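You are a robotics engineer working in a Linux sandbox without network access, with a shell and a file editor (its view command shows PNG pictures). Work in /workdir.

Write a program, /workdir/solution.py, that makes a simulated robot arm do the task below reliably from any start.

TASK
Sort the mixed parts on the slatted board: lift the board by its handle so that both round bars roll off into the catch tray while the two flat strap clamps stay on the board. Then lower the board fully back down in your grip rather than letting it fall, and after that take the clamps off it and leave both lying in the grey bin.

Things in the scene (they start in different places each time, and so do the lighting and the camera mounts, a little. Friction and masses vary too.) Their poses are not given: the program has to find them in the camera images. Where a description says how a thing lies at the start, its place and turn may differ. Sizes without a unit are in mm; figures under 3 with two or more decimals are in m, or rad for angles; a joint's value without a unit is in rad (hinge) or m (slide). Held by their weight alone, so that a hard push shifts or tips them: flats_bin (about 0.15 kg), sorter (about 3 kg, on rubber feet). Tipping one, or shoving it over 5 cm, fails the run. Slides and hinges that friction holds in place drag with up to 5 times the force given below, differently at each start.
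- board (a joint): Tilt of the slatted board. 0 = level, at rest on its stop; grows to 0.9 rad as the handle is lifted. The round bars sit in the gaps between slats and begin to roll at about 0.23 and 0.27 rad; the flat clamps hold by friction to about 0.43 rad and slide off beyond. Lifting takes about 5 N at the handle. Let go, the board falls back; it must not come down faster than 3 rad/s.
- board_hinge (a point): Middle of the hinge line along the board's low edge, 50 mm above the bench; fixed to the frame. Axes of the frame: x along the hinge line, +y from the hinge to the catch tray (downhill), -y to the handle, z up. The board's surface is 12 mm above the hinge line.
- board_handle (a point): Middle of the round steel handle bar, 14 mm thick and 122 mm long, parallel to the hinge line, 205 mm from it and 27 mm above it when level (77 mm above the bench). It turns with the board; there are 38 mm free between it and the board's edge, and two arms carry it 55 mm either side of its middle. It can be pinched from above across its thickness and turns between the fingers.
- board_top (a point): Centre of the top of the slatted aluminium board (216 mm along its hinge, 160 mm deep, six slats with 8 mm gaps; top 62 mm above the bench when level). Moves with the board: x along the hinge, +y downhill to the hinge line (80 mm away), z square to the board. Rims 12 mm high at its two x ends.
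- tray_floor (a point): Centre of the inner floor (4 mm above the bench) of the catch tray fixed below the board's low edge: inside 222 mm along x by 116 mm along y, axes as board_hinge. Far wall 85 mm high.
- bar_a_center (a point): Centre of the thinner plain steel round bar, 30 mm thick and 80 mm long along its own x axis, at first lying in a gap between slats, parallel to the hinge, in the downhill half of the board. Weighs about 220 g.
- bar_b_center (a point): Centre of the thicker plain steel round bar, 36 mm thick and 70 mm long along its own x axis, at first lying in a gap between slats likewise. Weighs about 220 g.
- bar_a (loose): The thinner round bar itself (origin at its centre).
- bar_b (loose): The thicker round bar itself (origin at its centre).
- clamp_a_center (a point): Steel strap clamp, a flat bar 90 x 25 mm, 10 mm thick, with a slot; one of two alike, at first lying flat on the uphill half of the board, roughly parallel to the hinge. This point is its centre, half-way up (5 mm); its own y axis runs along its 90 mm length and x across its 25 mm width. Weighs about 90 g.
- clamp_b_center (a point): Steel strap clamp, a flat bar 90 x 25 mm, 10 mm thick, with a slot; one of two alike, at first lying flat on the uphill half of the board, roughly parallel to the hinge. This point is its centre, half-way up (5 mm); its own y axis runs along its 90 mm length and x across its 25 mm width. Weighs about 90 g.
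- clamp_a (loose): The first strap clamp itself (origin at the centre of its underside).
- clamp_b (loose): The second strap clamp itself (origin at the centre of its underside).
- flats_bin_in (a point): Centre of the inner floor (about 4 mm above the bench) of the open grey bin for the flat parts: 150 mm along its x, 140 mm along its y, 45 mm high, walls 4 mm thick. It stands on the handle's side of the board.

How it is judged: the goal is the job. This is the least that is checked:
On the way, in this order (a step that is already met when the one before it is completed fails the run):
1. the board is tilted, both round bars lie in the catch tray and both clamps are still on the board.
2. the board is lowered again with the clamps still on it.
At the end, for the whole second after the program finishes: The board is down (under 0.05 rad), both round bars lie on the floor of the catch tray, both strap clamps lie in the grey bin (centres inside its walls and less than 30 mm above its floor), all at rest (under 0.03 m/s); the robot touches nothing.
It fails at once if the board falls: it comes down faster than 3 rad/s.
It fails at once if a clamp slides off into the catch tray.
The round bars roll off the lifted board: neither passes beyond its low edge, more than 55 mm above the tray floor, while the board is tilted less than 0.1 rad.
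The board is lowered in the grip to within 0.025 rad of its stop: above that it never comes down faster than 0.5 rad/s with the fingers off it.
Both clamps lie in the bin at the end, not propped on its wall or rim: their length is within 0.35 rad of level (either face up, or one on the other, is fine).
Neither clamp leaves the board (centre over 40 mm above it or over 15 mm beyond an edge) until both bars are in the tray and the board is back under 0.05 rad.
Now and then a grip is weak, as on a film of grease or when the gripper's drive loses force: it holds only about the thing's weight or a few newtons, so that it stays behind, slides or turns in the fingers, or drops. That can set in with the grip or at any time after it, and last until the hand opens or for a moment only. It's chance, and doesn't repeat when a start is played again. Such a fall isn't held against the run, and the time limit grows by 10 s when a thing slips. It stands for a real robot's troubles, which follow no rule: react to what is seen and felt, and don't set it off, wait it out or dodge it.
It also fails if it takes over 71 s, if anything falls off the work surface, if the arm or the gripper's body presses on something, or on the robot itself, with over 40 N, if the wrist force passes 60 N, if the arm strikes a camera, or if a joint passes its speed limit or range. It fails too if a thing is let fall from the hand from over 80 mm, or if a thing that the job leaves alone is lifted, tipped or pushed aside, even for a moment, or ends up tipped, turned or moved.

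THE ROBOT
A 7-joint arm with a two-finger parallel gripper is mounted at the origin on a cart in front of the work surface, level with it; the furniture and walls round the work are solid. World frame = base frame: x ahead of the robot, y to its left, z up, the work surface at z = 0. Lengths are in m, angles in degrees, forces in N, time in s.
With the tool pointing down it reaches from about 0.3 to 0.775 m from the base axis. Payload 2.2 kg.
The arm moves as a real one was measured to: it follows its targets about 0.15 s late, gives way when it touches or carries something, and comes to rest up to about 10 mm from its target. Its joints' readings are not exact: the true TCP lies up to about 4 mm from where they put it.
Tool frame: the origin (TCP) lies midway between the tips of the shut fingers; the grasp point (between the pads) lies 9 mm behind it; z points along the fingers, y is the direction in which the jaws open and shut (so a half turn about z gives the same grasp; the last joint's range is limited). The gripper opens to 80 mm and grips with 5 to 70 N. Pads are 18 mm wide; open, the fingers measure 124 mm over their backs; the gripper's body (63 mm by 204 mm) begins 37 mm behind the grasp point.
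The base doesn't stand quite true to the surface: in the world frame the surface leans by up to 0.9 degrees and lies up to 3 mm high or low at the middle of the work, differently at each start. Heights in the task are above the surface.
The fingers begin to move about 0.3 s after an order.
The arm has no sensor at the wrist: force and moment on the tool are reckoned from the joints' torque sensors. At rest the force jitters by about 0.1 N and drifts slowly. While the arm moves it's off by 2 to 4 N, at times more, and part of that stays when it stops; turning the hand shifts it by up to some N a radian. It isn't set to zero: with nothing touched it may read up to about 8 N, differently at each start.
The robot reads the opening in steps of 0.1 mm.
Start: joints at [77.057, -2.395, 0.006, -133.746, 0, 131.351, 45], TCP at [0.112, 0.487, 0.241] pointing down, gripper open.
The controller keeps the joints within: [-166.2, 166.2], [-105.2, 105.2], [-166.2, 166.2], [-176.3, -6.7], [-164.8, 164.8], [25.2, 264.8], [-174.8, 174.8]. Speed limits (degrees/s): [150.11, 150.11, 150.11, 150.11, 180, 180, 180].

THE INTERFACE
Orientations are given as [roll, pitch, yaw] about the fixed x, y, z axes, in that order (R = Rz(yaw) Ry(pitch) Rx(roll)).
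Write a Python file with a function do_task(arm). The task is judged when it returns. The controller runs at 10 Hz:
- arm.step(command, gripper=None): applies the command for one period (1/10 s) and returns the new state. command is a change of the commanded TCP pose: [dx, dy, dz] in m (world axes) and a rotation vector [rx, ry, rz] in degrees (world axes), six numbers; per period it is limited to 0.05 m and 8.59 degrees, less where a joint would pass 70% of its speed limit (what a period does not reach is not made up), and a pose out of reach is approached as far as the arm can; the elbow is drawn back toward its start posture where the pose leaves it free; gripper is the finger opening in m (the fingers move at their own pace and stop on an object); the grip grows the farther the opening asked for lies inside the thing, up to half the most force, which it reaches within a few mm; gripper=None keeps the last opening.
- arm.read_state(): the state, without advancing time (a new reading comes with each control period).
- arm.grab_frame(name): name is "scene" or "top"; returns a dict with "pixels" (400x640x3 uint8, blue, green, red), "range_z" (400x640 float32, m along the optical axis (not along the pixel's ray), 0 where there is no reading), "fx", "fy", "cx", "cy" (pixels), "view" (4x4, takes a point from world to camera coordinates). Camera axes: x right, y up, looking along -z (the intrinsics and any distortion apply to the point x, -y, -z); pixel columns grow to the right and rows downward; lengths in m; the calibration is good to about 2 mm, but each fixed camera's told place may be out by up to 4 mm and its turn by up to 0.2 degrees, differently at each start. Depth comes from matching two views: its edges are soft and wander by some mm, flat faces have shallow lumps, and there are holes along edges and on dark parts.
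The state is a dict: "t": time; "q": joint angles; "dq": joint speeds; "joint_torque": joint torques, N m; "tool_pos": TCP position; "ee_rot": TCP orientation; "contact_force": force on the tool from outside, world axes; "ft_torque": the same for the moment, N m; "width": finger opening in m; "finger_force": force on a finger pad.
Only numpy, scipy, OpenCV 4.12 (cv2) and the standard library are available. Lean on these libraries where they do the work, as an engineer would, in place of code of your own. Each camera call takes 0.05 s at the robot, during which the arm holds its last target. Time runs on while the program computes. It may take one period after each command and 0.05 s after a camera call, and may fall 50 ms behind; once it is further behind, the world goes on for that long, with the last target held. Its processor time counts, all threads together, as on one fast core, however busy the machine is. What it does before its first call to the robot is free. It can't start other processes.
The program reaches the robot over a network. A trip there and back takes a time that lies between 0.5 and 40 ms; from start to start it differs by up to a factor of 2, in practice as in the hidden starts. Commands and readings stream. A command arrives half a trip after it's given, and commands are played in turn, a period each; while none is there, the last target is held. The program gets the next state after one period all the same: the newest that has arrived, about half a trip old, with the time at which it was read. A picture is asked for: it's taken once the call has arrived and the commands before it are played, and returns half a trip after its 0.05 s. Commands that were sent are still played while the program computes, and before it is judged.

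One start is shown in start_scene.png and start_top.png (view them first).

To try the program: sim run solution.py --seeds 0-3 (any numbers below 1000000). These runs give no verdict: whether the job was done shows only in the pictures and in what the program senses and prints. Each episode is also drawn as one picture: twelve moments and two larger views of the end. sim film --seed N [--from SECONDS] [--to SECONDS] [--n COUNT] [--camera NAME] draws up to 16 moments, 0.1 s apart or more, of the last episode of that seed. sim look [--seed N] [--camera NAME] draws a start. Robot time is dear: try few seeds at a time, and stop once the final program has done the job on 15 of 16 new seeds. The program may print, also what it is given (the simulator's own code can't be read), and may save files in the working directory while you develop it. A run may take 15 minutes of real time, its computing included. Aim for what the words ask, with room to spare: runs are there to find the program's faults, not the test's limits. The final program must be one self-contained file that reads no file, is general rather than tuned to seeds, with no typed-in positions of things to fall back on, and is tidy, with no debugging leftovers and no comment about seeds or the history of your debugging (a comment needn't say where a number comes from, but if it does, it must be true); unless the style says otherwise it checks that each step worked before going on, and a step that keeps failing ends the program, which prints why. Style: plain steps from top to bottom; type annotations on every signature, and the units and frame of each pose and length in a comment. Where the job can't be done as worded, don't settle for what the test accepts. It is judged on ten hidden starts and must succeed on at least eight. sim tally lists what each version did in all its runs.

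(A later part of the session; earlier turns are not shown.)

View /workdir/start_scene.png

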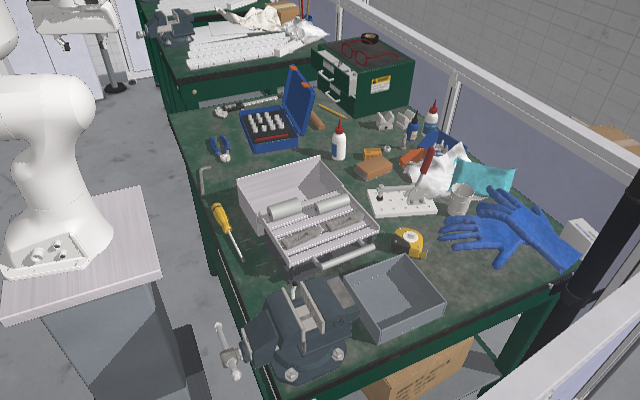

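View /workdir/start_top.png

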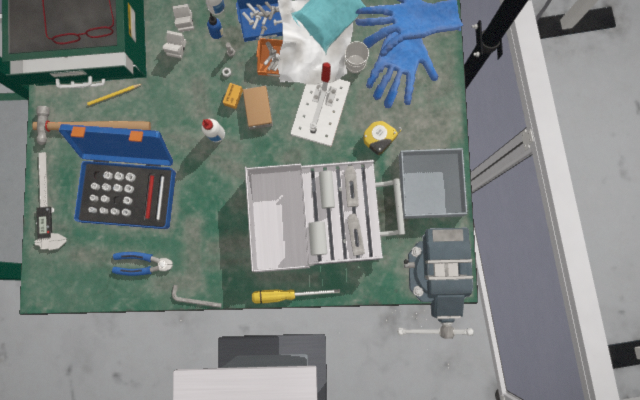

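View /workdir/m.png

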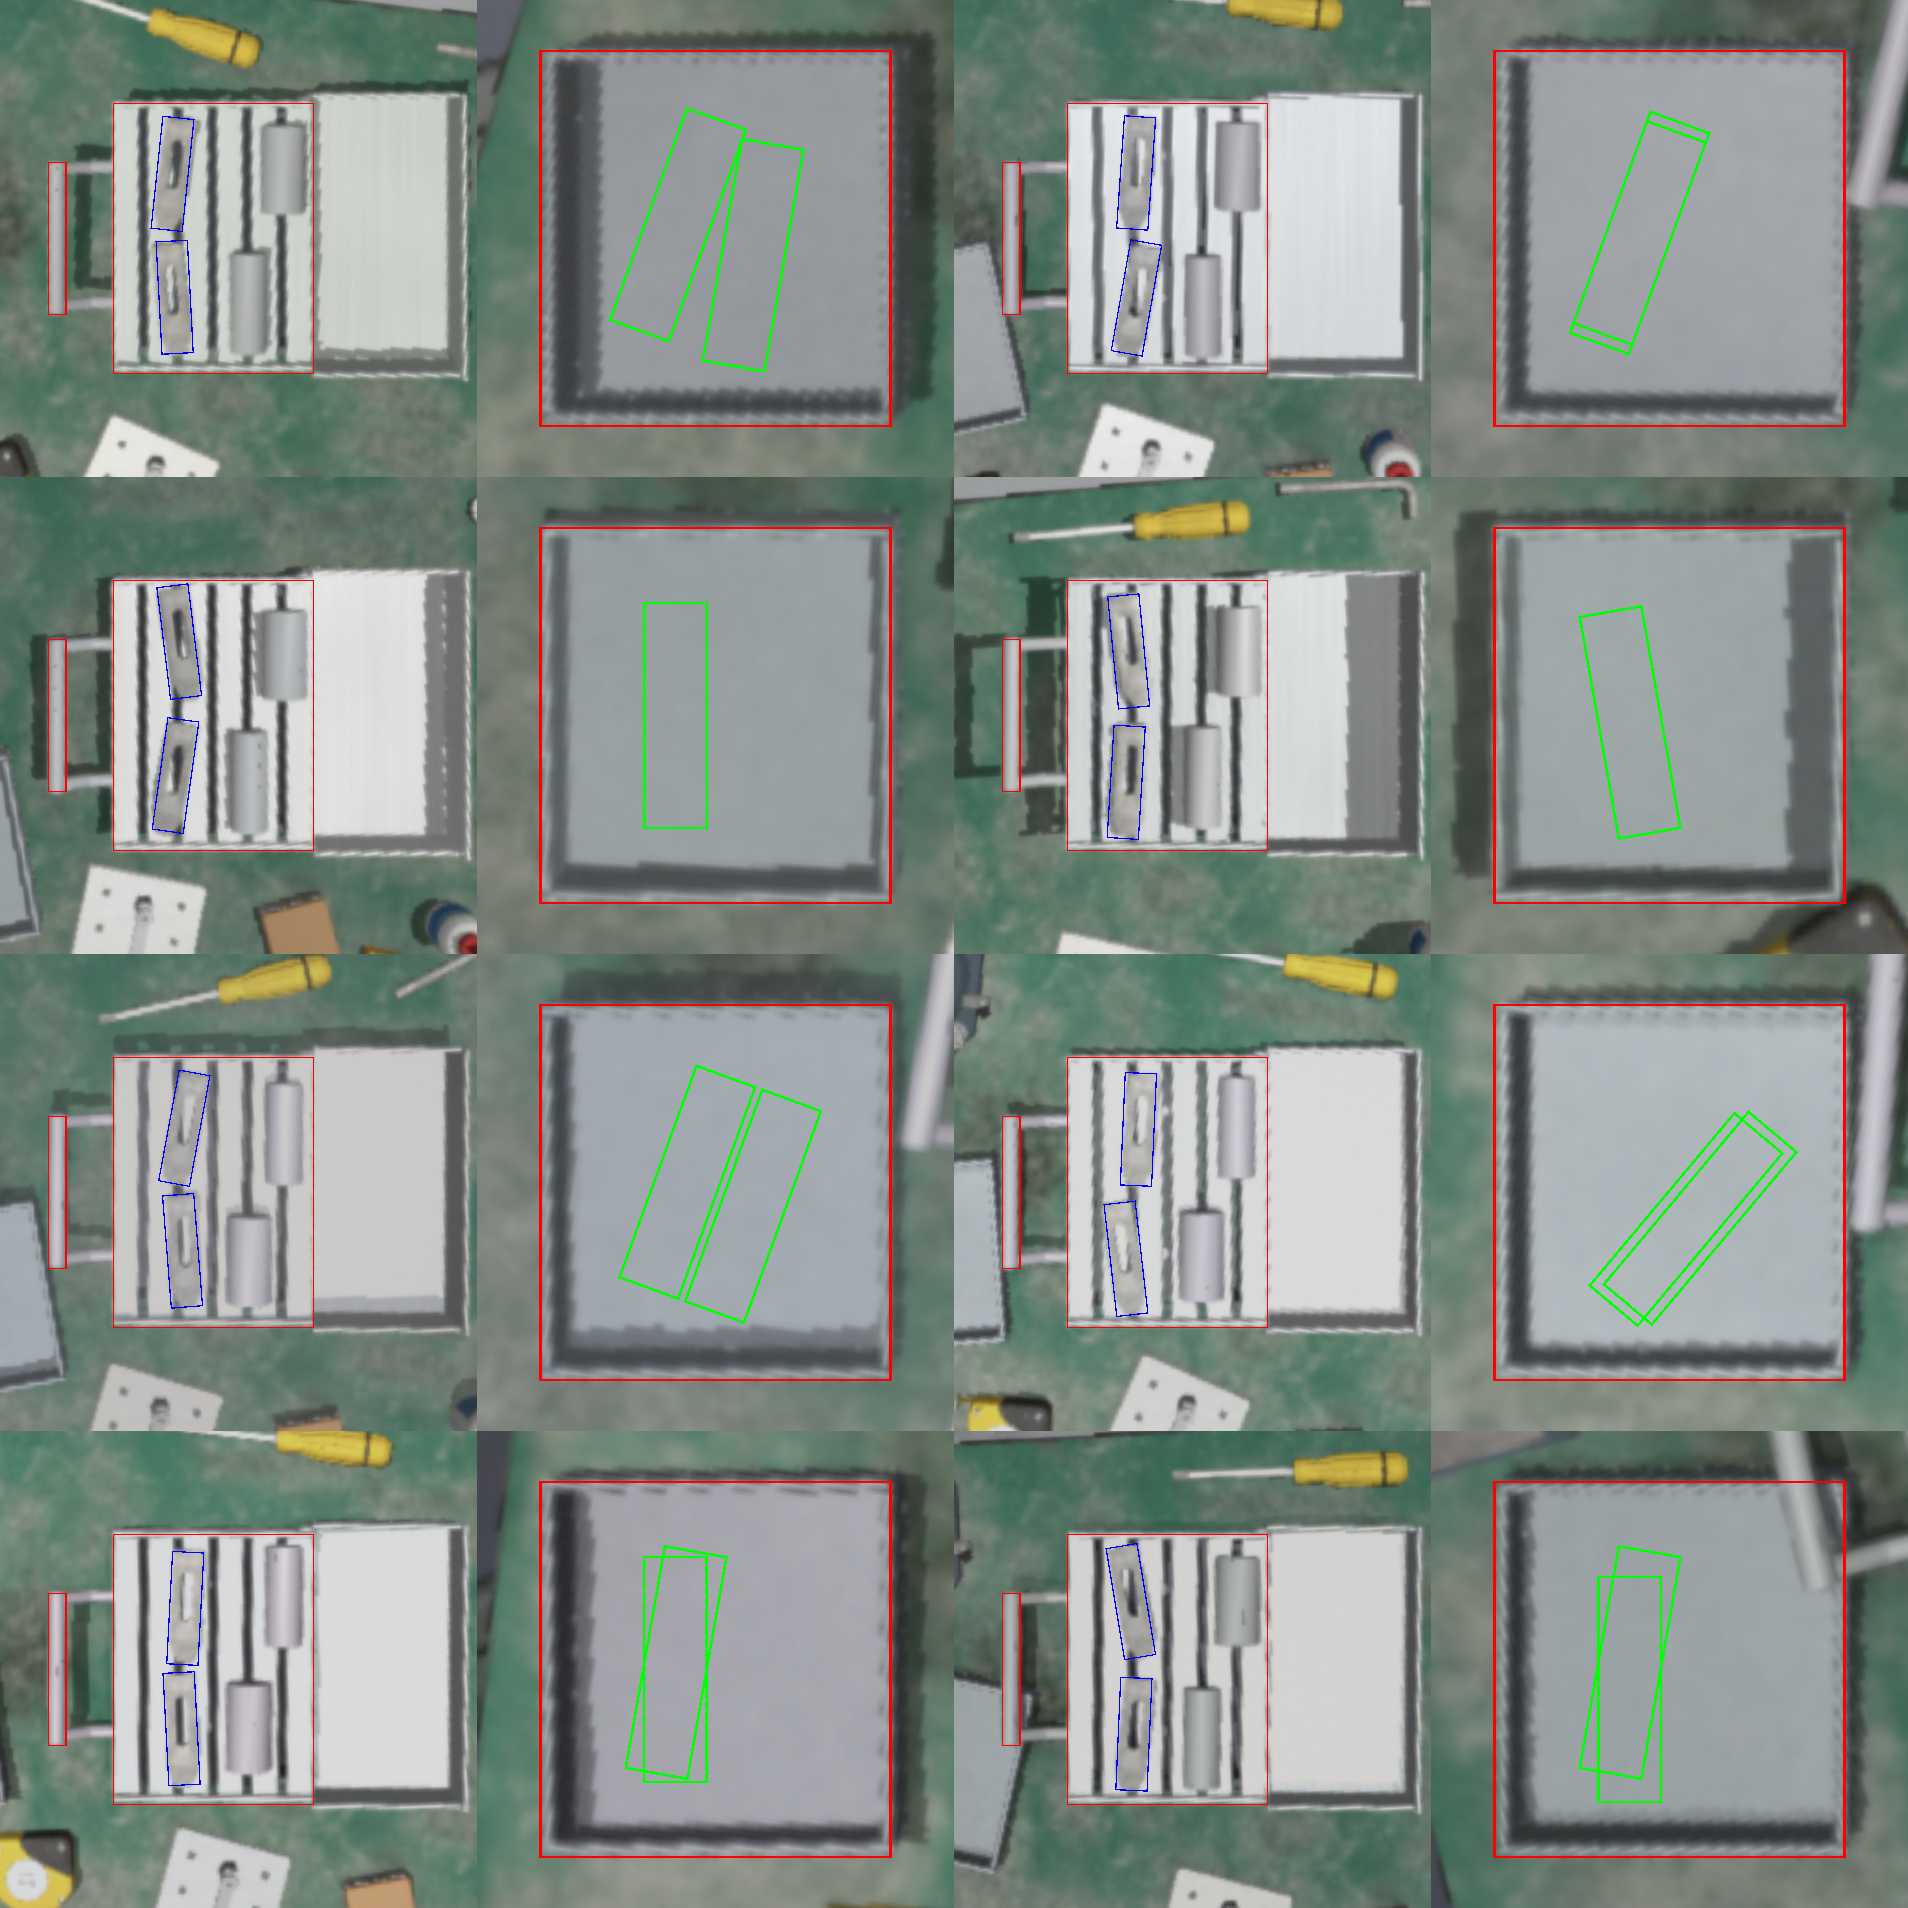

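```bash
cd /workdir; cat solution.py wrap.txt > dev.py; sim run dev.py --seeds 0; ls pics
```

```text
seed 0: ran (50.48 s, 0.2 s of it while the program computed)
  peaks (forces smoothed over 0.04 s; joint_speed as a share of its limit): {'wrist_N': 12.3, 'joint_speed': 0.42}
  printed:
    Pose(xy=array([ 0.54177709, -0.01429188]), yaw=-0.12217304763960307) Pose(xy=array([ 0.62821629, -0.32905573]), yaw=0.0698131700797732) [ 0.00217172  0.00986065 -0.00012673]
    dz [0.         0.         0.00473353]
    tilt 12.45 0.27 0.19341155202324997
    tilt 14.35 0.3965884479767501 0.32582501306745193
    bar length 0.16
    tilt 17.7833 0.06 0.05748841355926293
    down 19.1833 -0.011999999999999992 -0.0006379972211510154
    True
    bar length 0.156
    clamp score 0.59 Pose(xy=array([ 0.47202754, -0.11369558]), yaw=0.0)
    clamp score 0.56 Pose(xy=array([ 0.57602754, -0.12969558]), yaw=-0.2617993877991494)
    release [-1.27613786e-17 -1.60000000e-02] 4.000000000000005 0.008000001311302185
    True
    release [0.00547232 0.01503508] -15.999999999999984 0.018000001087784767
    True
    log 16974289 t 49.175
seed 0 drawn, picture: /workdir/pics/film_9_0.png
1 run
film_9_0.png
```

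View /workdir/pics/film_9_0.png

```bash
cd /workdir; cat > lg.py <<'E'
import pickle,sys,numpy as np,cv2
np.set_printoptions(precision=1,suppress=True,linewidth=200,floatmode='fixed')
L,F=pickle.load(open(f'data/r{sys.argv[1]}.pkl','rb'))
a,b,n=map(float,sys.argv[2:5])
c=np.cumsum([l[0] for l in L],0)[:,:3]+L[0][2]['tool_pos']
for i,(cm,g,s) in enumerate(L):
    if a<=s['t']<=b and i%n==0:print('%.1f'%s['t'],s['tool_pos']*1e3,(c[i]-s['tool_pos'])*1e3,s['ee_rot'],'F',s['contact_force'],'T',s['ft_torque']*10,'w%.1f f%.1f'%(s['width']*1e3,s['finger_force']),g)
last={k:f for k,n,f in F}
ims=[cv2.resize(f['pixels'][90:310,160:480],None,fx=2,fy=2) for f in last.values()]
if len(ims)%2:ims.append(ims[0]*0)
cv2.imwrite('m.png',np.vstack([np.hstack(ims[i:i+2]) for i in range(0,len(ims),2)]))
E
python3 lg.py 16974289 4 36 2
```

View /workdir/m.png

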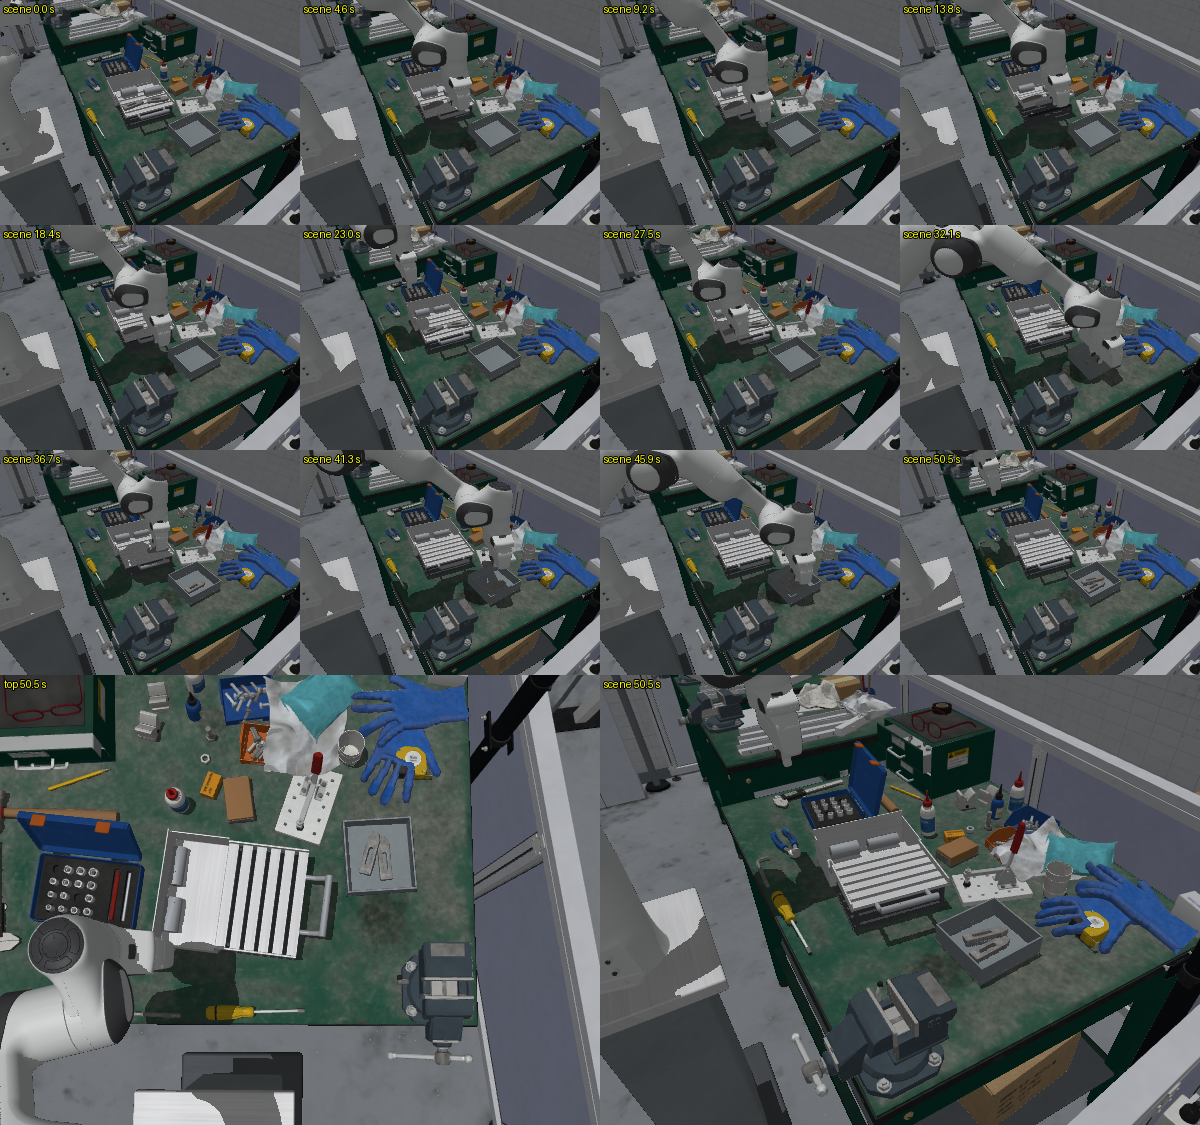

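```text
4.2 [ 511.2 -214.9  207.3] [  5.6  -2.9 -29.9] [179.6   1.2  -7.0] F [ 7.1 -1.3 -4.5] T [ -4.6 -11.9  -3.3] w0.4 f0.0 None
4.3 [ 510.6 -214.6  173.5] [  6.2  -3.2 -33.2] [179.4   1.6  -7.3] F [ 5.6 -3.9 -8.5] T [-10.4  -9.0  -3.2] w0.4 f0.0 None
4.5 [ 510.6 -214.8  134.5] [  6.2  -2.9 -24.2] [179.3   1.8  -7.4] F [ 6.7 -2.8 -5.8] T [ -7.0 -11.3  -3.6] w0.4 f0.0 None
4.8 [ 510.9 -215.4  106.2] [ 5.9 -2.4 -7.3] [179.3   1.8  -7.3] F [ 6.8 -3.4 -7.1] T [ -8.0 -11.3  -3.4] w0.4 f0.0 None
5.0 [ 511.6 -215.6   97.5] [ 5.1 -2.2  1.3] [179.4   1.5  -7.4] F [ 6.1 -2.4 -6.9] T [ -7.1 -10.0  -3.3] w0.4 f0.0 None
5.2 [ 513.8 -216.0   97.8] [ 6.3 -3.2  1.9] [179.7   1.0  -7.5] F [ 5.5 -3.4 -6.5] T [-8.6 -8.6 -3.2] w0.4 f0.0 None
5.3 [ 516.8 -217.3   98.5] [ 4.8 -3.0  1.8] [-180.0    0.3   -7.4] F [ 5.8 -2.8 -6.2] T [-8.0 -8.9 -3.3] w0.4 f0.0 None
5.5 [ 518.2 -218.0   98.3] [ 3.4 -2.2 -0.0] [-179.7   -0.1   -7.3] F [ 6.3 -3.4 -6.0] T [-8.5 -9.6 -3.4] w0.4 f0.0 None
5.8 [ 518.7 -217.1   97.7] [ 2.8 -3.1 -1.4] [-179.3   -0.3   -7.4] F [ 6.7 -3.7 -6.1] T [ -9.2 -10.1  -3.7] w0.4 f0.0 None
6.0 [ 519.0 -216.6   97.2] [ 2.6 -3.6 -2.8] [-179.0   -0.4   -7.4] F [ 6.9 -3.6 -6.5] T [ -9.4 -10.2  -4.0] w0.4 f0.0 None
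6.2 [ 518.9 -216.7   96.3] [ 2.6 -3.6 -4.0] [-178.9   -0.4   -7.2] F [ 7.1 -2.7 -6.6] T [ -7.7 -10.4  -3.8] w0.4 f0.0 None
6.3 [ 518.8 -216.7   94.1] [ 2.8 -3.5 -3.8] [-178.9   -0.4   -6.9] F [ 7.7 -2.3 -6.5] T [ -7.1 -11.5  -4.2] w0.4 f0.0 None
6.5 [ 518.7 -216.8   92.0] [ 2.8 -3.5 -3.7] [-178.9   -0.4   -6.7] F [ 7.2 -2.7 -5.9] T [ -7.5 -10.7  -4.2] w0.4 f0.0 None
6.8 [ 518.7 -216.8   90.1] [ 2.9 -3.4 -3.8] [-178.9   -0.4   -6.5] F [ 7.1 -1.6 -5.8] T [ -5.7 -10.5  -3.7] w0.4 f0.0 None
7.0 [ 518.6 -216.9   88.1] [ 3.0 -3.4 -3.8] [-178.8   -0.4   -6.3] F [ 6.1 -1.5 -5.6] T [-5.5 -9.2 -3.3] w0.4 f0.0 None
7.2 [ 518.6 -216.9   87.6] [ 3.0 -3.3 -5.3] [-178.8   -0.4   -6.1] F [ 3.7 -0.5 -0.2] T [-3.1 -4.2 -3.0] w0.4 f2.9 None
7.3 [ 518.6 -216.9   87.5] [ 3.0 -3.3  2.2] [-178.8   -0.4   -6.1] F [3.2 0.2 1.6] T [-2.1 -2.6 -3.3] w0.4 f3.9 None
7.5 [ 519.6 -217.5   88.6] [ 2.0 -2.8  8.5] [-179.0   -0.5   -6.1] F [ 6.8 -0.8 -6.4] T [ -4.5 -10.2  -3.6] w0.4 f0.0 None
7.8 [ 522.1 -218.8   92.3] [-0.5 -1.5  4.8] [-179.1   -0.9   -6.1] F [ 8.1 -0.8 -7.1] T [ -5.0 -12.2  -3.8] w0.4 f0.0 0.036
8.0 [ 522.3 -218.8   92.7] [-0.7 -1.4  4.3] [-179.2   -1.0   -6.1] F [ 8.1 -0.7 -7.0] T [ -4.6 -12.1  -4.0] w5.2 f0.0 0.036
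8.2 [ 522.3 -218.8   92.6] [-0.7 -1.5  4.4] [-179.1   -0.9   -6.1] F [ 8.3 -0.6 -6.7] T [ -4.4 -12.4  -4.1] w24.4 f0.0 0.036
8.3 [ 522.2 -218.8   92.5] [-0.6 -1.5 -2.0] [-179.1   -0.9   -6.1] F [ 8.0 -1.0 -6.4] T [ -4.8 -12.1  -4.2] w35.8 f0.0 None
8.6 [ 520.2 -217.8   90.3] [  1.4  -2.5 -12.7] [-179.0   -0.7   -6.1] F [ 8.0 -0.7 -5.6] T [ -4.3 -12.4  -4.1] w36.0 f0.0 None
8.8 [ 517.6 -216.8   78.9] [ 4.0 -3.4 -7.8] [-178.9   -0.3   -6.1] F [ 7.5 -1.8 -6.3] T [ -6.3 -11.6  -4.2] w36.0 f0.0 None
8.9 [ 517.2 -216.7   71.0] [ 4.4 -3.6  0.0] [-178.9   -0.3   -6.1] F [ 6.4 -2.4 -5.9] T [-7.0 -9.7 -3.5] w36.0 f0.0 None
9.2 [ 517.7 -217.0   71.2] [ 3.5 -3.9 -1.2] [-179.1   -0.4   -6.2] F [ 6.0 -2.9 -5.7] T [-7.5 -9.0 -3.3] w36.0 f0.0 None
9.3 [ 517.4 -217.5   71.2] [ 3.1 -3.9 -2.4] [-179.5   -0.3   -6.6] F [ 6.8 -2.8 -5.1] T [ -6.9 -10.5  -3.7] w36.0 f0.0 None
9.6 [ 517.2 -217.9   71.1] [ 3.0 -3.6 -3.4] [-179.8   -0.1   -7.0] F [ 6.5 -3.2 -5.7] T [ -8.1 -10.0  -3.6] w36.0 f0.0 None
9.8 [ 516.6 -218.0   70.0] [ 3.4 -3.5 -2.8] [179.9   0.1  -7.2] F [ 6.4 -4.5 -5.7] T [ -9.9 -10.1  -3.9] w36.0 f0.0 0.0
9.9 [ 516.3 -218.0   69.4] [ 3.7 -3.5 -2.2] [179.9   0.2  -7.3] F [ 6.7 -4.6 -4.7] T [ -9.9 -10.6  -3.9] w36.0 f0.0 0.0
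10.2 [ 516.3 -218.1   69.4] [ 3.8 -3.4 -2.3] [179.8   0.2  -7.3] F [ 6.7 -4.4 -4.7] T [ -9.4 -10.9  -3.9] w21.9 f0.0 None
10.3 [ 516.1 -219.0   69.4] [ 3.9 -2.5 -2.2] [179.6   0.2  -7.1] F [ 6.6 -4.6 -3.7] T [ -9.2 -10.6  -2.4] w13.2 f34.9 None
10.6 [ 516.1 -219.0   69.4] [ 3.9 -2.4 -1.8] [179.6   0.2  -7.1] F [ 6.6 -4.4 -3.7] T [ -9.2 -10.5  -2.5] w13.2 f34.9 None
10.8 [ 516.1 -219.0   69.4] [ 4.0 -1.9  1.9] [179.6   0.2  -7.0] F [ 6.4 -4.6 -3.6] T [ -9.4 -10.4  -2.8] w13.2 f34.9 None
10.9 [ 516.2 -219.0   69.5] [ 4.0 -0.7  8.6] [179.5   0.2  -7.0] F [ 4.6 -4.4 -4.5] T [-8.7 -6.3 -2.7] w13.2 f34.9 None
11.2 [ 516.4 -219.0   69.9] [ 4.0  1.2 17.2] [179.4   0.2  -7.0] F [  2.4  -4.8 -10.0] T [-10.1  -2.2  -2.4] w13.2 f34.9 None
11.3 [ 516.7 -218.6   73.9] [ 4.1  3.2 23.1] [179.3   0.1  -7.0] F [ -1.7  -3.7 -12.7] T [-10.6   7.1  -1.4] w13.2 f34.9 None
11.6 [ 516.8 -216.9   83.9] [ 4.3  4.5 22.5] [179.2   0.1  -6.9] F [ -0.3  -3.1 -13.0] T [-11.2   5.2  -1.9] w13.2 f34.9 None
11.8 [ 517.0 -214.8   94.3] [ 4.4  5.1 19.8] [179.2   0.0  -6.9] F [  0.3  -5.2 -11.6] T [-13.8   3.8  -2.3] w13.2 f34.9 None
11.9 [ 517.3 -212.8  102.1] [ 4.5  5.1 17.0] [179.2  -0.0  -6.9] F [  2.4  -4.7 -12.3] T [-13.8   0.4  -3.1] w13.2 f34.9 None
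12.2 [ 517.4 -211.4  106.8] [ 4.4  4.5 14.1] [179.2  -0.1  -6.9] F [  1.9  -5.5 -12.4] T [-16.0   1.4  -2.7] w13.2 f34.9 None
12.3 [ 517.4 -211.0  108.3] [ 4.4  4.1 12.6] [179.2  -0.1  -6.9] F [  0.7  -4.7 -11.8] T [-13.5   3.3  -2.0] w13.2 f34.9 None
12.6 [ 517.4 -211.0  108.3] [ 4.4  4.2 12.8] [179.2  -0.1  -6.9] F [  0.7  -4.8 -11.5] T [-13.3   3.1  -2.0] w13.2 f34.9 None
12.8 [ 517.5 -211.0  108.4] [ 4.5  4.9 14.5] [179.2  -0.1  -6.9] F [  0.4  -4.8 -11.6] T [-13.6   3.3  -2.0] w13.2 f34.9 None
12.9 [ 517.5 -210.5  109.9] [ 4.6  5.9 16.2] [179.2  -0.0  -6.9] F [  0.6  -6.0 -11.8] T [-16.5   3.4  -2.5] w13.2 f34.9 None
13.2 [ 517.7 -209.3  113.6] [ 4.7  6.7 16.8] [179.2  -0.0  -6.9] F [  0.7  -5.7 -10.9] T [-14.8   3.1  -2.5] w13.2 f34.9 None
13.3 [ 517.8 -207.6  118.5] [ 4.8  7.2 16.5] [179.2  -0.0  -6.9] F [ -1.6  -7.2 -10.8] T [-18.6   7.3  -1.8] w13.2 f34.9 None
13.6 [ 518.1 -205.8  123.5] [ 4.8  7.6 15.7] [179.2  -0.0  -6.9] F [ -2.3  -5.6 -10.7] T [-15.5   8.4  -1.2] w13.2 f34.9 None
13.8 [ 518.2 -204.0  127.8] [ 4.9  7.6 14.5] [179.2  -0.0  -6.9] F [ -0.0  -7.2 -11.3] T [-19.3   4.8  -2.4] w13.2 f34.9 None
13.9 [ 518.5 -202.4  131.7] [ 4.7  7.0 12.4] [179.2  -0.1  -6.9] F [-2.4 -6.0 -9.1] T [-15.0   8.2  -0.8] w13.2 f35.0 None
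14.2 [ 518.6 -201.6  133.5] [ 4.6  6.3 10.8] [179.3  -0.1  -6.9] F [-1.4 -5.4 -9.4] T [-14.9   6.7  -1.1] w13.2 f35.0 None
14.3 [ 518.6 -201.5  133.6] [ 4.6  6.2 10.7] [179.2  -0.1  -6.9] F [-1.3 -5.9 -8.1] T [-14.1   5.7  -0.8] w13.2 f35.0 None
14.6 [ 518.7 -201.2  134.3] [4.5 5.9 9.9] [179.3  -0.1  -6.9] F [-1.7 -6.0 -8.1] T [-14.4   6.8  -1.1] w13.2 f35.0 None
14.8 [ 518.8 -201.1  134.5] [4.4 5.7 9.8] [179.2  -0.2  -6.9] F [-1.3 -6.2 -8.3] T [-14.5   6.1  -1.2] w13.2 f35.0 None
14.9 [ 518.8 -201.1  134.5] [4.4 5.7 9.8] [179.2  -0.2  -6.9] F [-1.3 -6.1 -8.4] T [-14.6   6.1  -1.3] w13.2 f35.0 None
15.2 [ 518.8 -201.1  134.5] [4.4 5.7 9.8] [179.2  -0.2  -6.9] F [-1.4 -6.2 -8.3] T [-14.6   6.2  -1.1] w13.2 f35.0 None
15.5 [ 518.8 -201.1  134.5] [4.3 5.0 8.6] [179.2  -0.2  -6.9] F [-1.4 -6.2 -8.2] T [-14.6   6.0  -1.2] w13.2 f35.0 None
15.7 [ 518.8 -201.0  134.4] [4.1 3.0 5.0] [179.3  -0.1  -6.9] F [-0.3 -6.6 -7.6] T [-15.3   4.3  -1.4] w13.2 f35.0 None
15.9 [ 518.6 -201.1  134.3] [ 3.9  0.1 -0.6] [179.3  -0.1  -6.9] F [ 1.9 -5.8 -7.1] T [-13.7  -0.6  -1.2] w13.2 f35.0 None
16.1 [ 518.3 -201.5  133.4] [ 3.8 -3.2 -7.2] [179.3  -0.1  -6.9] F [ 7.2 -5.4 -6.7] T [-12.3 -11.8  -0.9] w13.2 f35.0 None
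16.3 [ 518.0 -204.0  127.7] [  3.6  -4.4 -10.2] [179.2  -0.2  -7.2] F [ 7.1 -4.9 -4.8] T [ -8.3 -12.9  -0.2] w13.2 f35.1 None
16.5 [ 517.7 -207.4  118.6] [  3.5  -4.3 -10.4] [179.2  -0.2  -7.5] F [ 9.0 -5.2 -6.1] T [ -9.7 -15.8  -0.7] w13.3 f35.1 None
16.7 [ 517.3 -210.7  108.9] [ 3.5 -4.0 -9.8] [179.2  -0.2  -7.8] F [ 8.0 -4.4 -7.0] T [ -8.3 -14.6   0.2] w13.3 f35.1 None
16.9 [ 517.1 -213.2   99.9] [ 3.5 -3.7 -8.7] [179.2  -0.1  -7.9] F [ 9.4 -6.3 -6.2] T [-11.4 -17.0  -0.6] w13.3 f35.1 None
17.1 [ 516.9 -215.1   91.9] [ 3.5 -3.2 -7.1] [179.2  -0.1  -7.9] F [ 8.7 -5.3 -5.0] T [ -9.1 -16.0  -0.1] w13.3 f35.1 None
17.3 [ 516.7 -216.4   85.8] [ 3.6 -2.8 -5.0] [179.1  -0.1  -7.8] F [ 8.5 -6.2 -7.0] T [-11.3 -15.0  -0.5] w13.3 f35.1 None
17.5 [ 516.7 -217.1   82.1] [ 3.6 -2.4 -2.7] [179.1  -0.0  -7.8] F [ 7.4 -8.0 -7.6] T [-14.4 -13.3  -0.4] w13.3 f35.1 None
17.7 [ 516.7 -217.3   81.1] [ 3.6 -2.2 -1.7] [179.1  -0.0  -7.8] F [ 6.5 -7.8 -8.9] T [-14.5 -11.6  -0.3] w13.3 f35.1 None
17.9 [ 516.7 -217.3   81.1] [ 3.6 -2.5 -2.9] [179.1  -0.0  -7.8] F [ 6.5 -7.7 -8.9] T [-14.4 -11.5  -0.2] w13.3 f35.1 None
18.1 [ 516.6 -217.4   80.4] [ 3.6 -2.8 -4.7] [179.1  -0.0  -7.8] F [ 7.6 -7.1 -7.7] T [-12.2 -13.7  -0.3] w13.3 f35.1 None
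18.3 [ 516.6 -217.8   77.6] [ 3.6 -2.7 -4.3] [179.1  -0.0  -7.8] F [ 7.9 -7.1 -8.5] T [-12.9 -14.1  -0.5] w13.3 f35.1 None
18.5 [ 516.5 -218.2   74.8] [ 3.5 -2.7 -4.0] [179.1  -0.0  -7.8] F [ 8.2 -7.6 -7.1] T [-12.9 -15.1  -0.8] w13.3 f35.1 None
18.7 [ 516.5 -218.5   72.5] [ 3.5 -2.8 -4.1] [179.1  -0.0  -7.8] F [ 7.5 -6.3 -7.0] T [-10.7 -14.0  -0.3] w13.3 f35.1 None
18.9 [ 516.5 -218.8   70.1] [ 3.5 -2.8 -4.2] [179.1  -0.0  -7.8] F [ 8.5 -6.8 -7.5] T [-12.0 -15.1  -0.6] w13.3 f35.1 None
19.1 [ 516.5 -218.9   69.2] [ 3.5 -2.8 -4.6] [179.1  -0.0  -7.8] F [ 7.0 -5.8 -4.4] T [-11.0 -11.5  -1.0] w13.3 f35.1 None
19.3 [ 516.5 -218.9   69.2] [ 3.5 -2.8 -4.6] [179.1  -0.0  -7.8] F [ 7.0 -5.7 -4.5] T [-11.0 -11.6  -1.0] w13.3 f35.1 0.036
19.5 [ 516.5 -218.9   69.2] [ 3.5 -2.8 -4.6] [179.1  -0.0  -7.8] F [ 7.0 -5.7 -4.7] T [-10.9 -11.5  -0.9] w13.3 f35.1 0.036
19.7 [ 515.7 -218.6   67.4] [ 4.3 -3.1 -2.7] [179.2   0.2  -7.8] F [ 7.7 -3.5 -5.0] T [ -7.6 -12.7  -4.1] w27.4 f0.0 0.036
19.9 [ 515.4 -218.5   66.7] [ 4.6 -3.3  2.7] [179.2   0.2  -7.8] F [ 7.6 -3.5 -5.2] T [ -7.7 -12.4  -3.8] w35.9 f0.0 None
20.1 [ 519.2 -220.1   70.3] [ 0.8 -1.7 31.9] [179.0  -0.3  -7.8] F [ 7.0 -0.8 -7.2] T [ -3.4 -10.8  -3.2] w36.0 f0.0 None
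20.3 [ 528.2 -223.5  100.0] [-8.2  1.8 43.0] [178.7  -1.8  -7.8] F [ 6.3 -4.3 -7.3] T [-9.1 -8.6 -3.5] w36.0 f0.0 None
20.5 [ 528.6 -223.5  146.4] [-8.6  1.7 14.7] [178.8  -2.0  -7.9] F [ 9.5 -3.1 -5.6] T [ -7.5 -14.2  -4.8] w36.0 f0.0 None
20.7 [ 525.5 -221.0  163.0] [-4.7 17.5  2.6] [178.9  -1.6  -7.9] F [ 7.9 -3.4 -6.1] T [ -7.8 -11.8  -4.1] w36.0 f0.0 None
20.9 [ 528.0 -198.4  160.0] [-8.3 45.5 18.2] [179.5  -1.2  -6.8] F [ 5.1 -4.7 -7.1] T [-9.3 -7.3 -3.0] w36.0 f0.0 None
21.1 [ 532.7 -137.6  172.7] [-23.2  56.0  24.1] [-179.9   -1.1   -5.5] F [ 7.8 -4.3 -5.8] T [ -9.0 -11.4  -4.0] w36.0 f0.0 None
21.3 [521.2 -59.1 194.6] [-34.9  53.0  23.5] [-179.7   -0.8   -3.9] F [ 7.1  0.2 -6.3] T [ -2.7 -10.5  -3.1] w36.0 f0.0 None
21.5 [494.0  15.7 217.0] [-39.8  42.4  21.5] [179.5  -0.5  -2.1] F [ 7.0 -1.1 -6.4] T [ -4.7 -10.6  -3.2] w36.0 f0.0 None
21.7 [459.2  74.8 237.5] [-35.6  27.3  16.9] [178.7  -0.5  -0.6] F [ 7.1 -1.7 -5.9] T [ -5.8 -11.6  -3.6] w36.0 f0.0 None
21.9 [427.6 111.8 253.3] [-22.5  11.8   9.9] [178.4  -0.7   0.2] F [ 6.6 -2.1 -4.2] T [ -5.6 -10.9  -3.6] w36.0 f0.0 None
22.1 [410.2 126.1 261.4] [-7.6  0.2  2.9] [178.3  -1.0   0.5] F [ 6.3 -1.2 -5.3] T [ -4.1 -10.5  -3.3] w36.0 f0.0 None
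22.5 [407.4 125.0 261.6] [-2.1 -2.9  0.0] [178.4  -1.0   0.2] F [ 7.0 -1.0 -6.0] T [ -3.8 -11.0  -3.2] w36.0 f0.0 0.048
22.7 [407.6 118.1 259.6] [ 16.6 -27.9 -18.1] [178.6  -0.7  -0.7] F [ 6.3 -1.0 -6.6] T [ -5.1 -10.2  -3.4] w36.0 f0.0 0.048
22.9 [420.8  82.2 242.8] [ 29.2 -50.8 -35.2] [179.1  -0.3  -1.8] F [ 7.0  0.9 -4.2] T [ -1.2 -11.4  -3.0] w47.0 f0.0 0.048
23.1 [443.5  17.3 204.7] [ 24.8 -56.1 -33.9] [179.4  -0.2  -2.3] F [ 8.3 -2.9 -5.4] T [ -7.1 -13.4  -4.2] w48.0 f0.0 0.048
23.3 [460.3 -51.8 166.9] [ 14.3 -43.8 -24.3] [179.5  -0.0  -2.5] F [ 6.9 -3.0 -7.4] T [ -7.4 -10.7  -3.3] w48.0 f0.0 0.048
23.5 [ 466.6 -103.4  139.7] [  8.7 -14.0  -7.6] [179.1   0.2  -2.1] F [ 7.1 -2.1 -5.7] T [ -4.2 -11.5  -3.1] w48.0 f0.0 0.048
23.7 [ 469.4 -117.5  128.9] [  5.9   0.1 -20.9] [178.9   0.3  -1.6] F [ 5.8 -3.7 -5.0] T [-8.3 -9.1 -2.8] w48.0 f0.0 None
23.9 [ 469.1 -116.0  109.2] [  6.2  -1.4 -25.2] [178.8   0.5  -1.2] F [ 6.8 -2.4 -5.9] T [ -6.6 -11.2  -3.5] w48.0 f0.0 None
24.1 [ 467.8 -115.6   82.0] [ 7.4 -1.8  2.1] [178.6   0.7  -1.0] F [ 7.7 -3.1 -9.6] T [ -8.2 -12.6  -3.8] w48.0 f0.0 None
24.3 [ 472.7 -116.3   82.5] [4.9 0.3 5.2] [178.6   0.2  -0.9] F [ 8.4 -3.0 -6.3] T [ -7.7 -13.6  -3.9] w48.0 f0.0 None
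24.5 [ 476.1 -115.3   84.3] [0.2 1.1 5.8] [179.2  -0.2  -0.4] F [ 6.5 -3.4 -5.6] T [ -8.0 -10.2  -3.4] w48.0 f0.0 None
24.7 [ 476.7 -114.7   84.9] [-3.3  1.4  6.7] [179.8  -0.5   0.0] F [ 5.8 -1.7 -5.0] T [-4.9 -9.1 -3.0] w48.0 f0.0 None
24.9 [ 476.8 -114.6   86.0] [-6.8  2.0  6.5] [-179.9   -0.6    0.2] F [ 5.2 -1.6 -5.5] T [-5.2 -7.6 -2.7] w48.0 f0.0 None
25.1 [ 474.1 -113.8   86.3] [-7.1  1.7  6.5] [-179.8   -0.6    0.2] F [ 6.2 -1.7 -6.5] T [-5.9 -9.6 -3.2] w48.0 f0.0 None
25.3 [ 471.7 -113.1   86.8] [-5.4  1.1  4.4] [-179.8   -0.5    0.2] F [ 6.2 -2.3 -6.5] T [-6.8 -9.7 -3.5] w48.0 f0.0 None
25.5 [ 469.7 -112.6   85.7] [-3.3  0.5 -4.7] [-179.7   -0.3    0.2] F [ 7.0 -2.2 -5.4] T [ -6.5 -11.1  -3.7] w48.0 f0.0 None
25.7 [ 464.9 -111.3   81.8] [ 1.4 -0.7 -6.9] [-179.5    0.3    0.2] F [ 6.8 -2.5 -4.6] T [ -6.7 -11.2  -3.6] w48.0 f0.0 None
25.9 [ 462.1 -110.7   76.6] [ 4.2 -1.4 -1.7] [-179.4    0.9    0.2] F [ 6.1 -2.1 -4.9] T [ -5.9 -10.1  -3.3] w48.0 f0.0 None
26.1 [ 462.6 -110.8   76.2] [10.7 -3.4 -6.9] [-179.4    0.8    0.2] F [ 6.4 -1.9 -3.9] T [ -5.2 -11.1  -3.6] w48.0 f0.0 None
26.3 [ 467.6 -112.2   73.1] [11.5 -3.8 -8.8] [-179.6    0.2    0.2] F [ 5.9 -2.1 -6.7] T [-6.9 -9.5 -3.2] w48.0 f0.0 None
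26.5 [ 473.2 -113.8   66.8] [ 7.9 -3.0 -4.7] [-179.7   -0.1    0.2] F [ 5.3 -3.6 -6.0] T [-8.8 -8.3 -3.1] w48.0 f0.0 None
26.7 [ 474.6 -114.1   66.7] [ 5.4 -2.5 -3.3] [-179.8   -0.2    0.2] F [ 2.9 -2.9 -3.7] T [-8.5 -3.3 -3.3] w48.0 f1.3 None
26.9 [ 474.6 -114.1   66.7] [ 3.5 -2.2 -2.0] [-179.8   -0.2    0.2] F [ 3.2 -3.1 -3.7] T [-8.9 -3.8 -3.5] w48.0 f1.3 None
27.1 [ 474.6 -114.1   66.7] [ 1.7 -1.9 -0.7] [-179.8   -0.2    0.1] F [ 4.5 -3.1 -4.5] T [-8.6 -6.6 -3.3] w48.0 f1.0 None
27.3 [ 474.6 -114.1   66.7] [ 1.7 -1.9 -0.7] [-179.8   -0.2    0.0] F [ 5.6 -2.8 -5.2] T [-8.2 -8.9 -2.9] w48.0 f0.7 0.0
27.5 [ 474.6 -114.2   66.7] [ 1.7 -1.8 -0.7] [-179.8   -0.2    0.0] F [ 5.4 -3.5 -5.7] T [-9.2 -8.5 -2.9] w43.3 f0.3 0.0
27.7 [ 474.6 -114.2   66.7] [ 1.7 -1.8 -0.7] [-179.8   -0.2   -0.0] F [ 5.3 -3.6 -5.7] T [-9.4 -8.1 -3.1] w24.8 f35.1 None
27.9 [ 474.6 -114.2   66.7] [ 1.7 -1.8 -0.7] [-179.8   -0.2   -0.0] F [ 5.1 -3.6 -5.6] T [-9.4 -8.0 -2.9] w24.7 f34.9 None
28.1 [ 474.7 -114.2   66.7] [ 1.7 -1.8  9.5] [-179.8   -0.2   -0.0] F [ 5.0 -3.6 -5.6] T [-9.2 -7.5 -2.8] w24.7 f34.9 None
28.3 [ 477.9 -114.9   71.3] [-1.5 -1.1 25.4] [180.0  -0.7   0.0] F [ 5.6 -2.3 -7.9] T [-6.7 -8.5 -3.3] w24.7 f34.8 None
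28.5 [ 483.1 -115.7   91.3] [-6.7 -0.3 15.7] [179.8  -1.7   0.0] F [ 8.0 -2.6 -6.7] T [ -7.1 -12.3  -4.2] w24.7 f34.8 None
28.7 [ 483.0 -115.4  103.9] [-1.9 -7.6  3.0] [179.9  -1.7   0.0] F [ 8.4 -0.4 -6.6] T [ -3.6 -13.0  -4.3] w24.7 f34.8 None
28.9 [ 483.2 -121.6  105.2] [ 11.5 -21.5   1.5] [179.8  -1.8  -0.5] F [ 5.7 -0.8 -6.9] T [-4.1 -8.5 -3.2] w24.7 f34.8 None
29.1 [ 494.5 -143.3  111.3] [ 21.1 -30.6  -4.8] [179.5  -2.3  -0.9] F [ 6.2 -2.3 -6.3] T [-6.5 -9.2 -3.5] w24.7 f34.8 None
29.3 [ 514.8 -176.8  112.3] [ 26.5 -34.8  -6.2] [179.1  -2.4  -0.5] F [ 6.7 -1.4 -8.1] T [-5.2 -9.3 -3.3] w24.7 f34.8 None
29.5 [ 540.1 -215.8  111.5] [ 28.5 -36.0  -5.7] [178.7  -2.4   0.3] F [ 7.3 -2.5 -7.0] T [ -6.6 -10.4  -3.7] w24.7 f34.8 None
29.7 [ 566.5 -256.0  111.1] [ 27.9 -33.5  -5.6] [178.4  -2.3   1.1] F [ 8.4 -0.9 -7.1] T [ -3.6 -12.4  -3.8] w24.7 f34.8 None
29.9 [ 590.7 -292.7  110.2] [ 24.5 -27.5  -4.9] [178.3  -2.1   1.8] F [ 6.0 -0.3 -6.3] T [-2.0 -8.4 -2.4] w24.7 f34.8 None
30.1 [ 610.6 -321.7  108.5] [ 18.3 -18.6  -3.4] [178.2  -1.8   2.4] F [ 8.0 -3.0 -6.3] T [ -6.3 -12.2  -3.7] w24.7 f34.8 None
30.3 [ 624.1 -339.8  106.5] [ 9.5 -7.5 -1.5] [178.2  -1.5   2.7] F [ 7.1 -1.2 -6.0] T [ -3.5 -10.8  -3.2] w24.7 f34.8 None
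30.5 [ 630.1 -345.7  104.6] [ 3.5 -1.6  0.4] [178.3  -1.2   2.9] F [ 8.6 -1.9 -6.9] T [ -5.3 -13.4  -4.0] w24.7 f34.8 None
30.7 [ 631.1 -345.0  104.9] [ 1.6 -1.9  2.2] [178.6  -0.9   3.1] F [ 7.7 -1.5 -6.5] T [ -4.8 -12.3  -3.7] w24.7 f34.8 None
30.9 [ 629.8 -344.9  107.9] [ 1.9 -2.1  0.6] [179.3  -0.3   3.6] F [ 7.1 -2.4 -5.2] T [ -5.8 -11.6  -3.6] w24.7 f34.8 None
31.1 [ 628.6 -345.6  108.4] [ 3.0 -1.4 -9.8] [179.9   0.1   4.0] F [ 7.0 -2.2 -5.4] T [ -5.9 -11.4  -3.5] w24.7 f34.8 None
31.3 [ 625.9 -343.5   96.0] [  5.8  -3.6 -22.6] [-179.5    0.9    4.1] F [ 9.5 -1.9 -6.7] T [ -6.6 -16.2  -5.0] w24.7 f34.8 None
31.5 [ 622.3 -341.3   69.0] [  9.3  -5.8 -24.2] [-178.8    1.9    4.1] F [ 7.1 -1.7 -6.3] T [ -6.2 -12.4  -3.8] w24.7 f34.8 None
31.7 [ 622.1 -341.3   39.7] [  9.6  -5.7 -13.6] [-178.8    2.0    4.1] F [ 7.6 -1.5 -7.8] T [ -6.3 -13.4  -4.0] w24.7 f34.8 None
31.9 [ 623.6 -342.1   23.7] [ 8.1 -4.9 -0.2] [-178.8    1.9    4.1] F [ 7.9 -1.9 -7.6] T [ -6.7 -13.8  -4.2] w24.7 f34.8 None
32.1 [ 625.9 -343.4   24.0] [ 7.4 -4.5 -0.6] [-178.9    1.6    4.1] F [ 7.9 -1.5 -6.3] T [ -5.6 -13.6  -4.0] w24.7 f34.8 None
32.3 [ 628.1 -344.5   25.1] [ 7.3 -4.4 -2.9] [-179.2    1.1    4.1] F [ 7.1 -1.2 -6.0] T [ -4.9 -12.0  -3.8] w24.7 f34.8 None
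32.5 [ 631.0 -345.9   23.8] [ 4.7 -3.0 -3.3] [-179.7    0.3    4.1] F [ 6.1 -1.2 -7.1] T [-5.1 -9.9 -3.2] w24.7 f34.8 None
32.7 [ 631.9 -346.5   21.1] [ 2.3 -1.7 -1.0] [180.0  -0.1   4.1] F [ 6.5 -2.9 -6.1] T [ -7.2 -10.5  -3.5] w24.7 f34.8 None
32.9 [ 631.6 -346.3   19.7] [ 0.9 -0.9  1.7] [179.9  -0.3   4.1] F [ 5.3 -2.2 -5.2] T [-5.6 -8.5 -2.8] w24.7 f34.8 None
33.1 [ 631.3 -346.2   19.3] [-0.3 -0.1  4.2] [179.9  -0.3   4.1] F [ 5.3 -2.3 -4.8] T [-5.5 -8.5 -2.9] w24.7 f34.8 None
33.3 [ 631.3 -346.2   19.3] [-1.0  0.3  4.2] [179.9  -0.3   4.1] F [ 5.3 -2.3 -4.9] T [-5.6 -8.8 -2.8] w24.7 f34.8 None
33.5 [ 630.7 -345.8   18.7] [-0.5 -0.1 -1.9] [179.9  -0.2   4.1] F [ 5.2 -1.8 -5.1] T [-5.1 -8.3 -2.6] w24.7 f34.8 None
33.7 [ 628.1 -344.2   15.2] [ 2.2 -1.7 -2.6] [-179.9    0.0    4.1] F [ 6.3 -1.8 -6.9] T [ -5.8 -10.2  -3.3] w24.7 f34.8 None
33.9 [ 627.0 -343.4   13.4] [ 3.3 -2.5 -0.8] [-179.9    0.0    4.1] F [ 6.2 -1.6 -6.2] T [ -5.1 -10.1  -3.2] w24.7 f34.8 None
34.1 [ 627.1 -343.5   13.5] [ 3.2 -2.4 -0.8] [-179.9   -0.0    4.1] F [ 6.4 -1.8 -6.3] T [ -5.7 -10.2  -3.3] w24.7 f34.8 0.034
34.3 [ 627.3 -343.6   13.5] [ 3.0 -2.3 -0.9] [-179.9   -0.1    4.1] F [ 6.5 -1.7 -5.1] T [ -5.5 -10.6  -3.3] w29.5 f0.0 0.034
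34.5 [ 627.4 -343.6   13.6] [ 2.9 -2.3 -0.9] [-179.9   -0.1    4.1] F [ 6.9 -2.0 -5.3] T [ -6.0 -10.9  -3.6] w34.0 f0.0 0.034
34.7 [ 627.6 -343.7   13.7] [ 2.6 -2.2 13.2] [-179.9   -0.2    4.1] F [ 6.7 -1.5 -4.4] T [ -4.3 -10.9  -3.6] w34.0 f0.0 None
34.9 [ 632.7 -346.5   25.7] [-2.4  0.6 37.4] [179.5  -1.0   4.1] F [ 6.9 -1.2 -8.1] T [ -5.1 -10.9  -3.7] w34.0 f0.0 None
35.1 [ 641.1 -351.1   66.5] [-10.8   5.2  37.6] [178.8  -2.3   4.1] F [ 7.9 -3.1 -7.0] T [ -7.7 -11.3  -4.0] w34.0 f0.0 None
35.3 [ 640.6 -350.7  110.4] [-10.3   4.8  20.5] [178.9  -2.3   4.1] F [ 5.8 -1.9 -5.5] T [-5.9 -8.3 -2.9] w34.0 f0.0 None
35.5 [ 637.5 -348.6  133.0] [-7.8 11.7  1.7] [179.1  -2.1   4.1] F [ 6.8 -3.0 -5.7] T [ -7.8 -10.2  -3.8] w34.0 f0.0 0.048
35.7 [ 635.0 -331.8  129.5] [-13.2  57.4   5.8] [-179.7   -1.5    3.6] F [ 6.9 -4.3 -5.6] T [ -8.1 -11.1  -3.7] w34.0 f0.0 0.048
35.9 [ 634.9 -259.6  125.8] [-33.8  67.9  10.2] [-178.4   -0.2   -0.5] F [ 8.0 -4.0 -5.4] T [ -9.0 -12.2  -4.4] w46.3 f0.0 0.048
```

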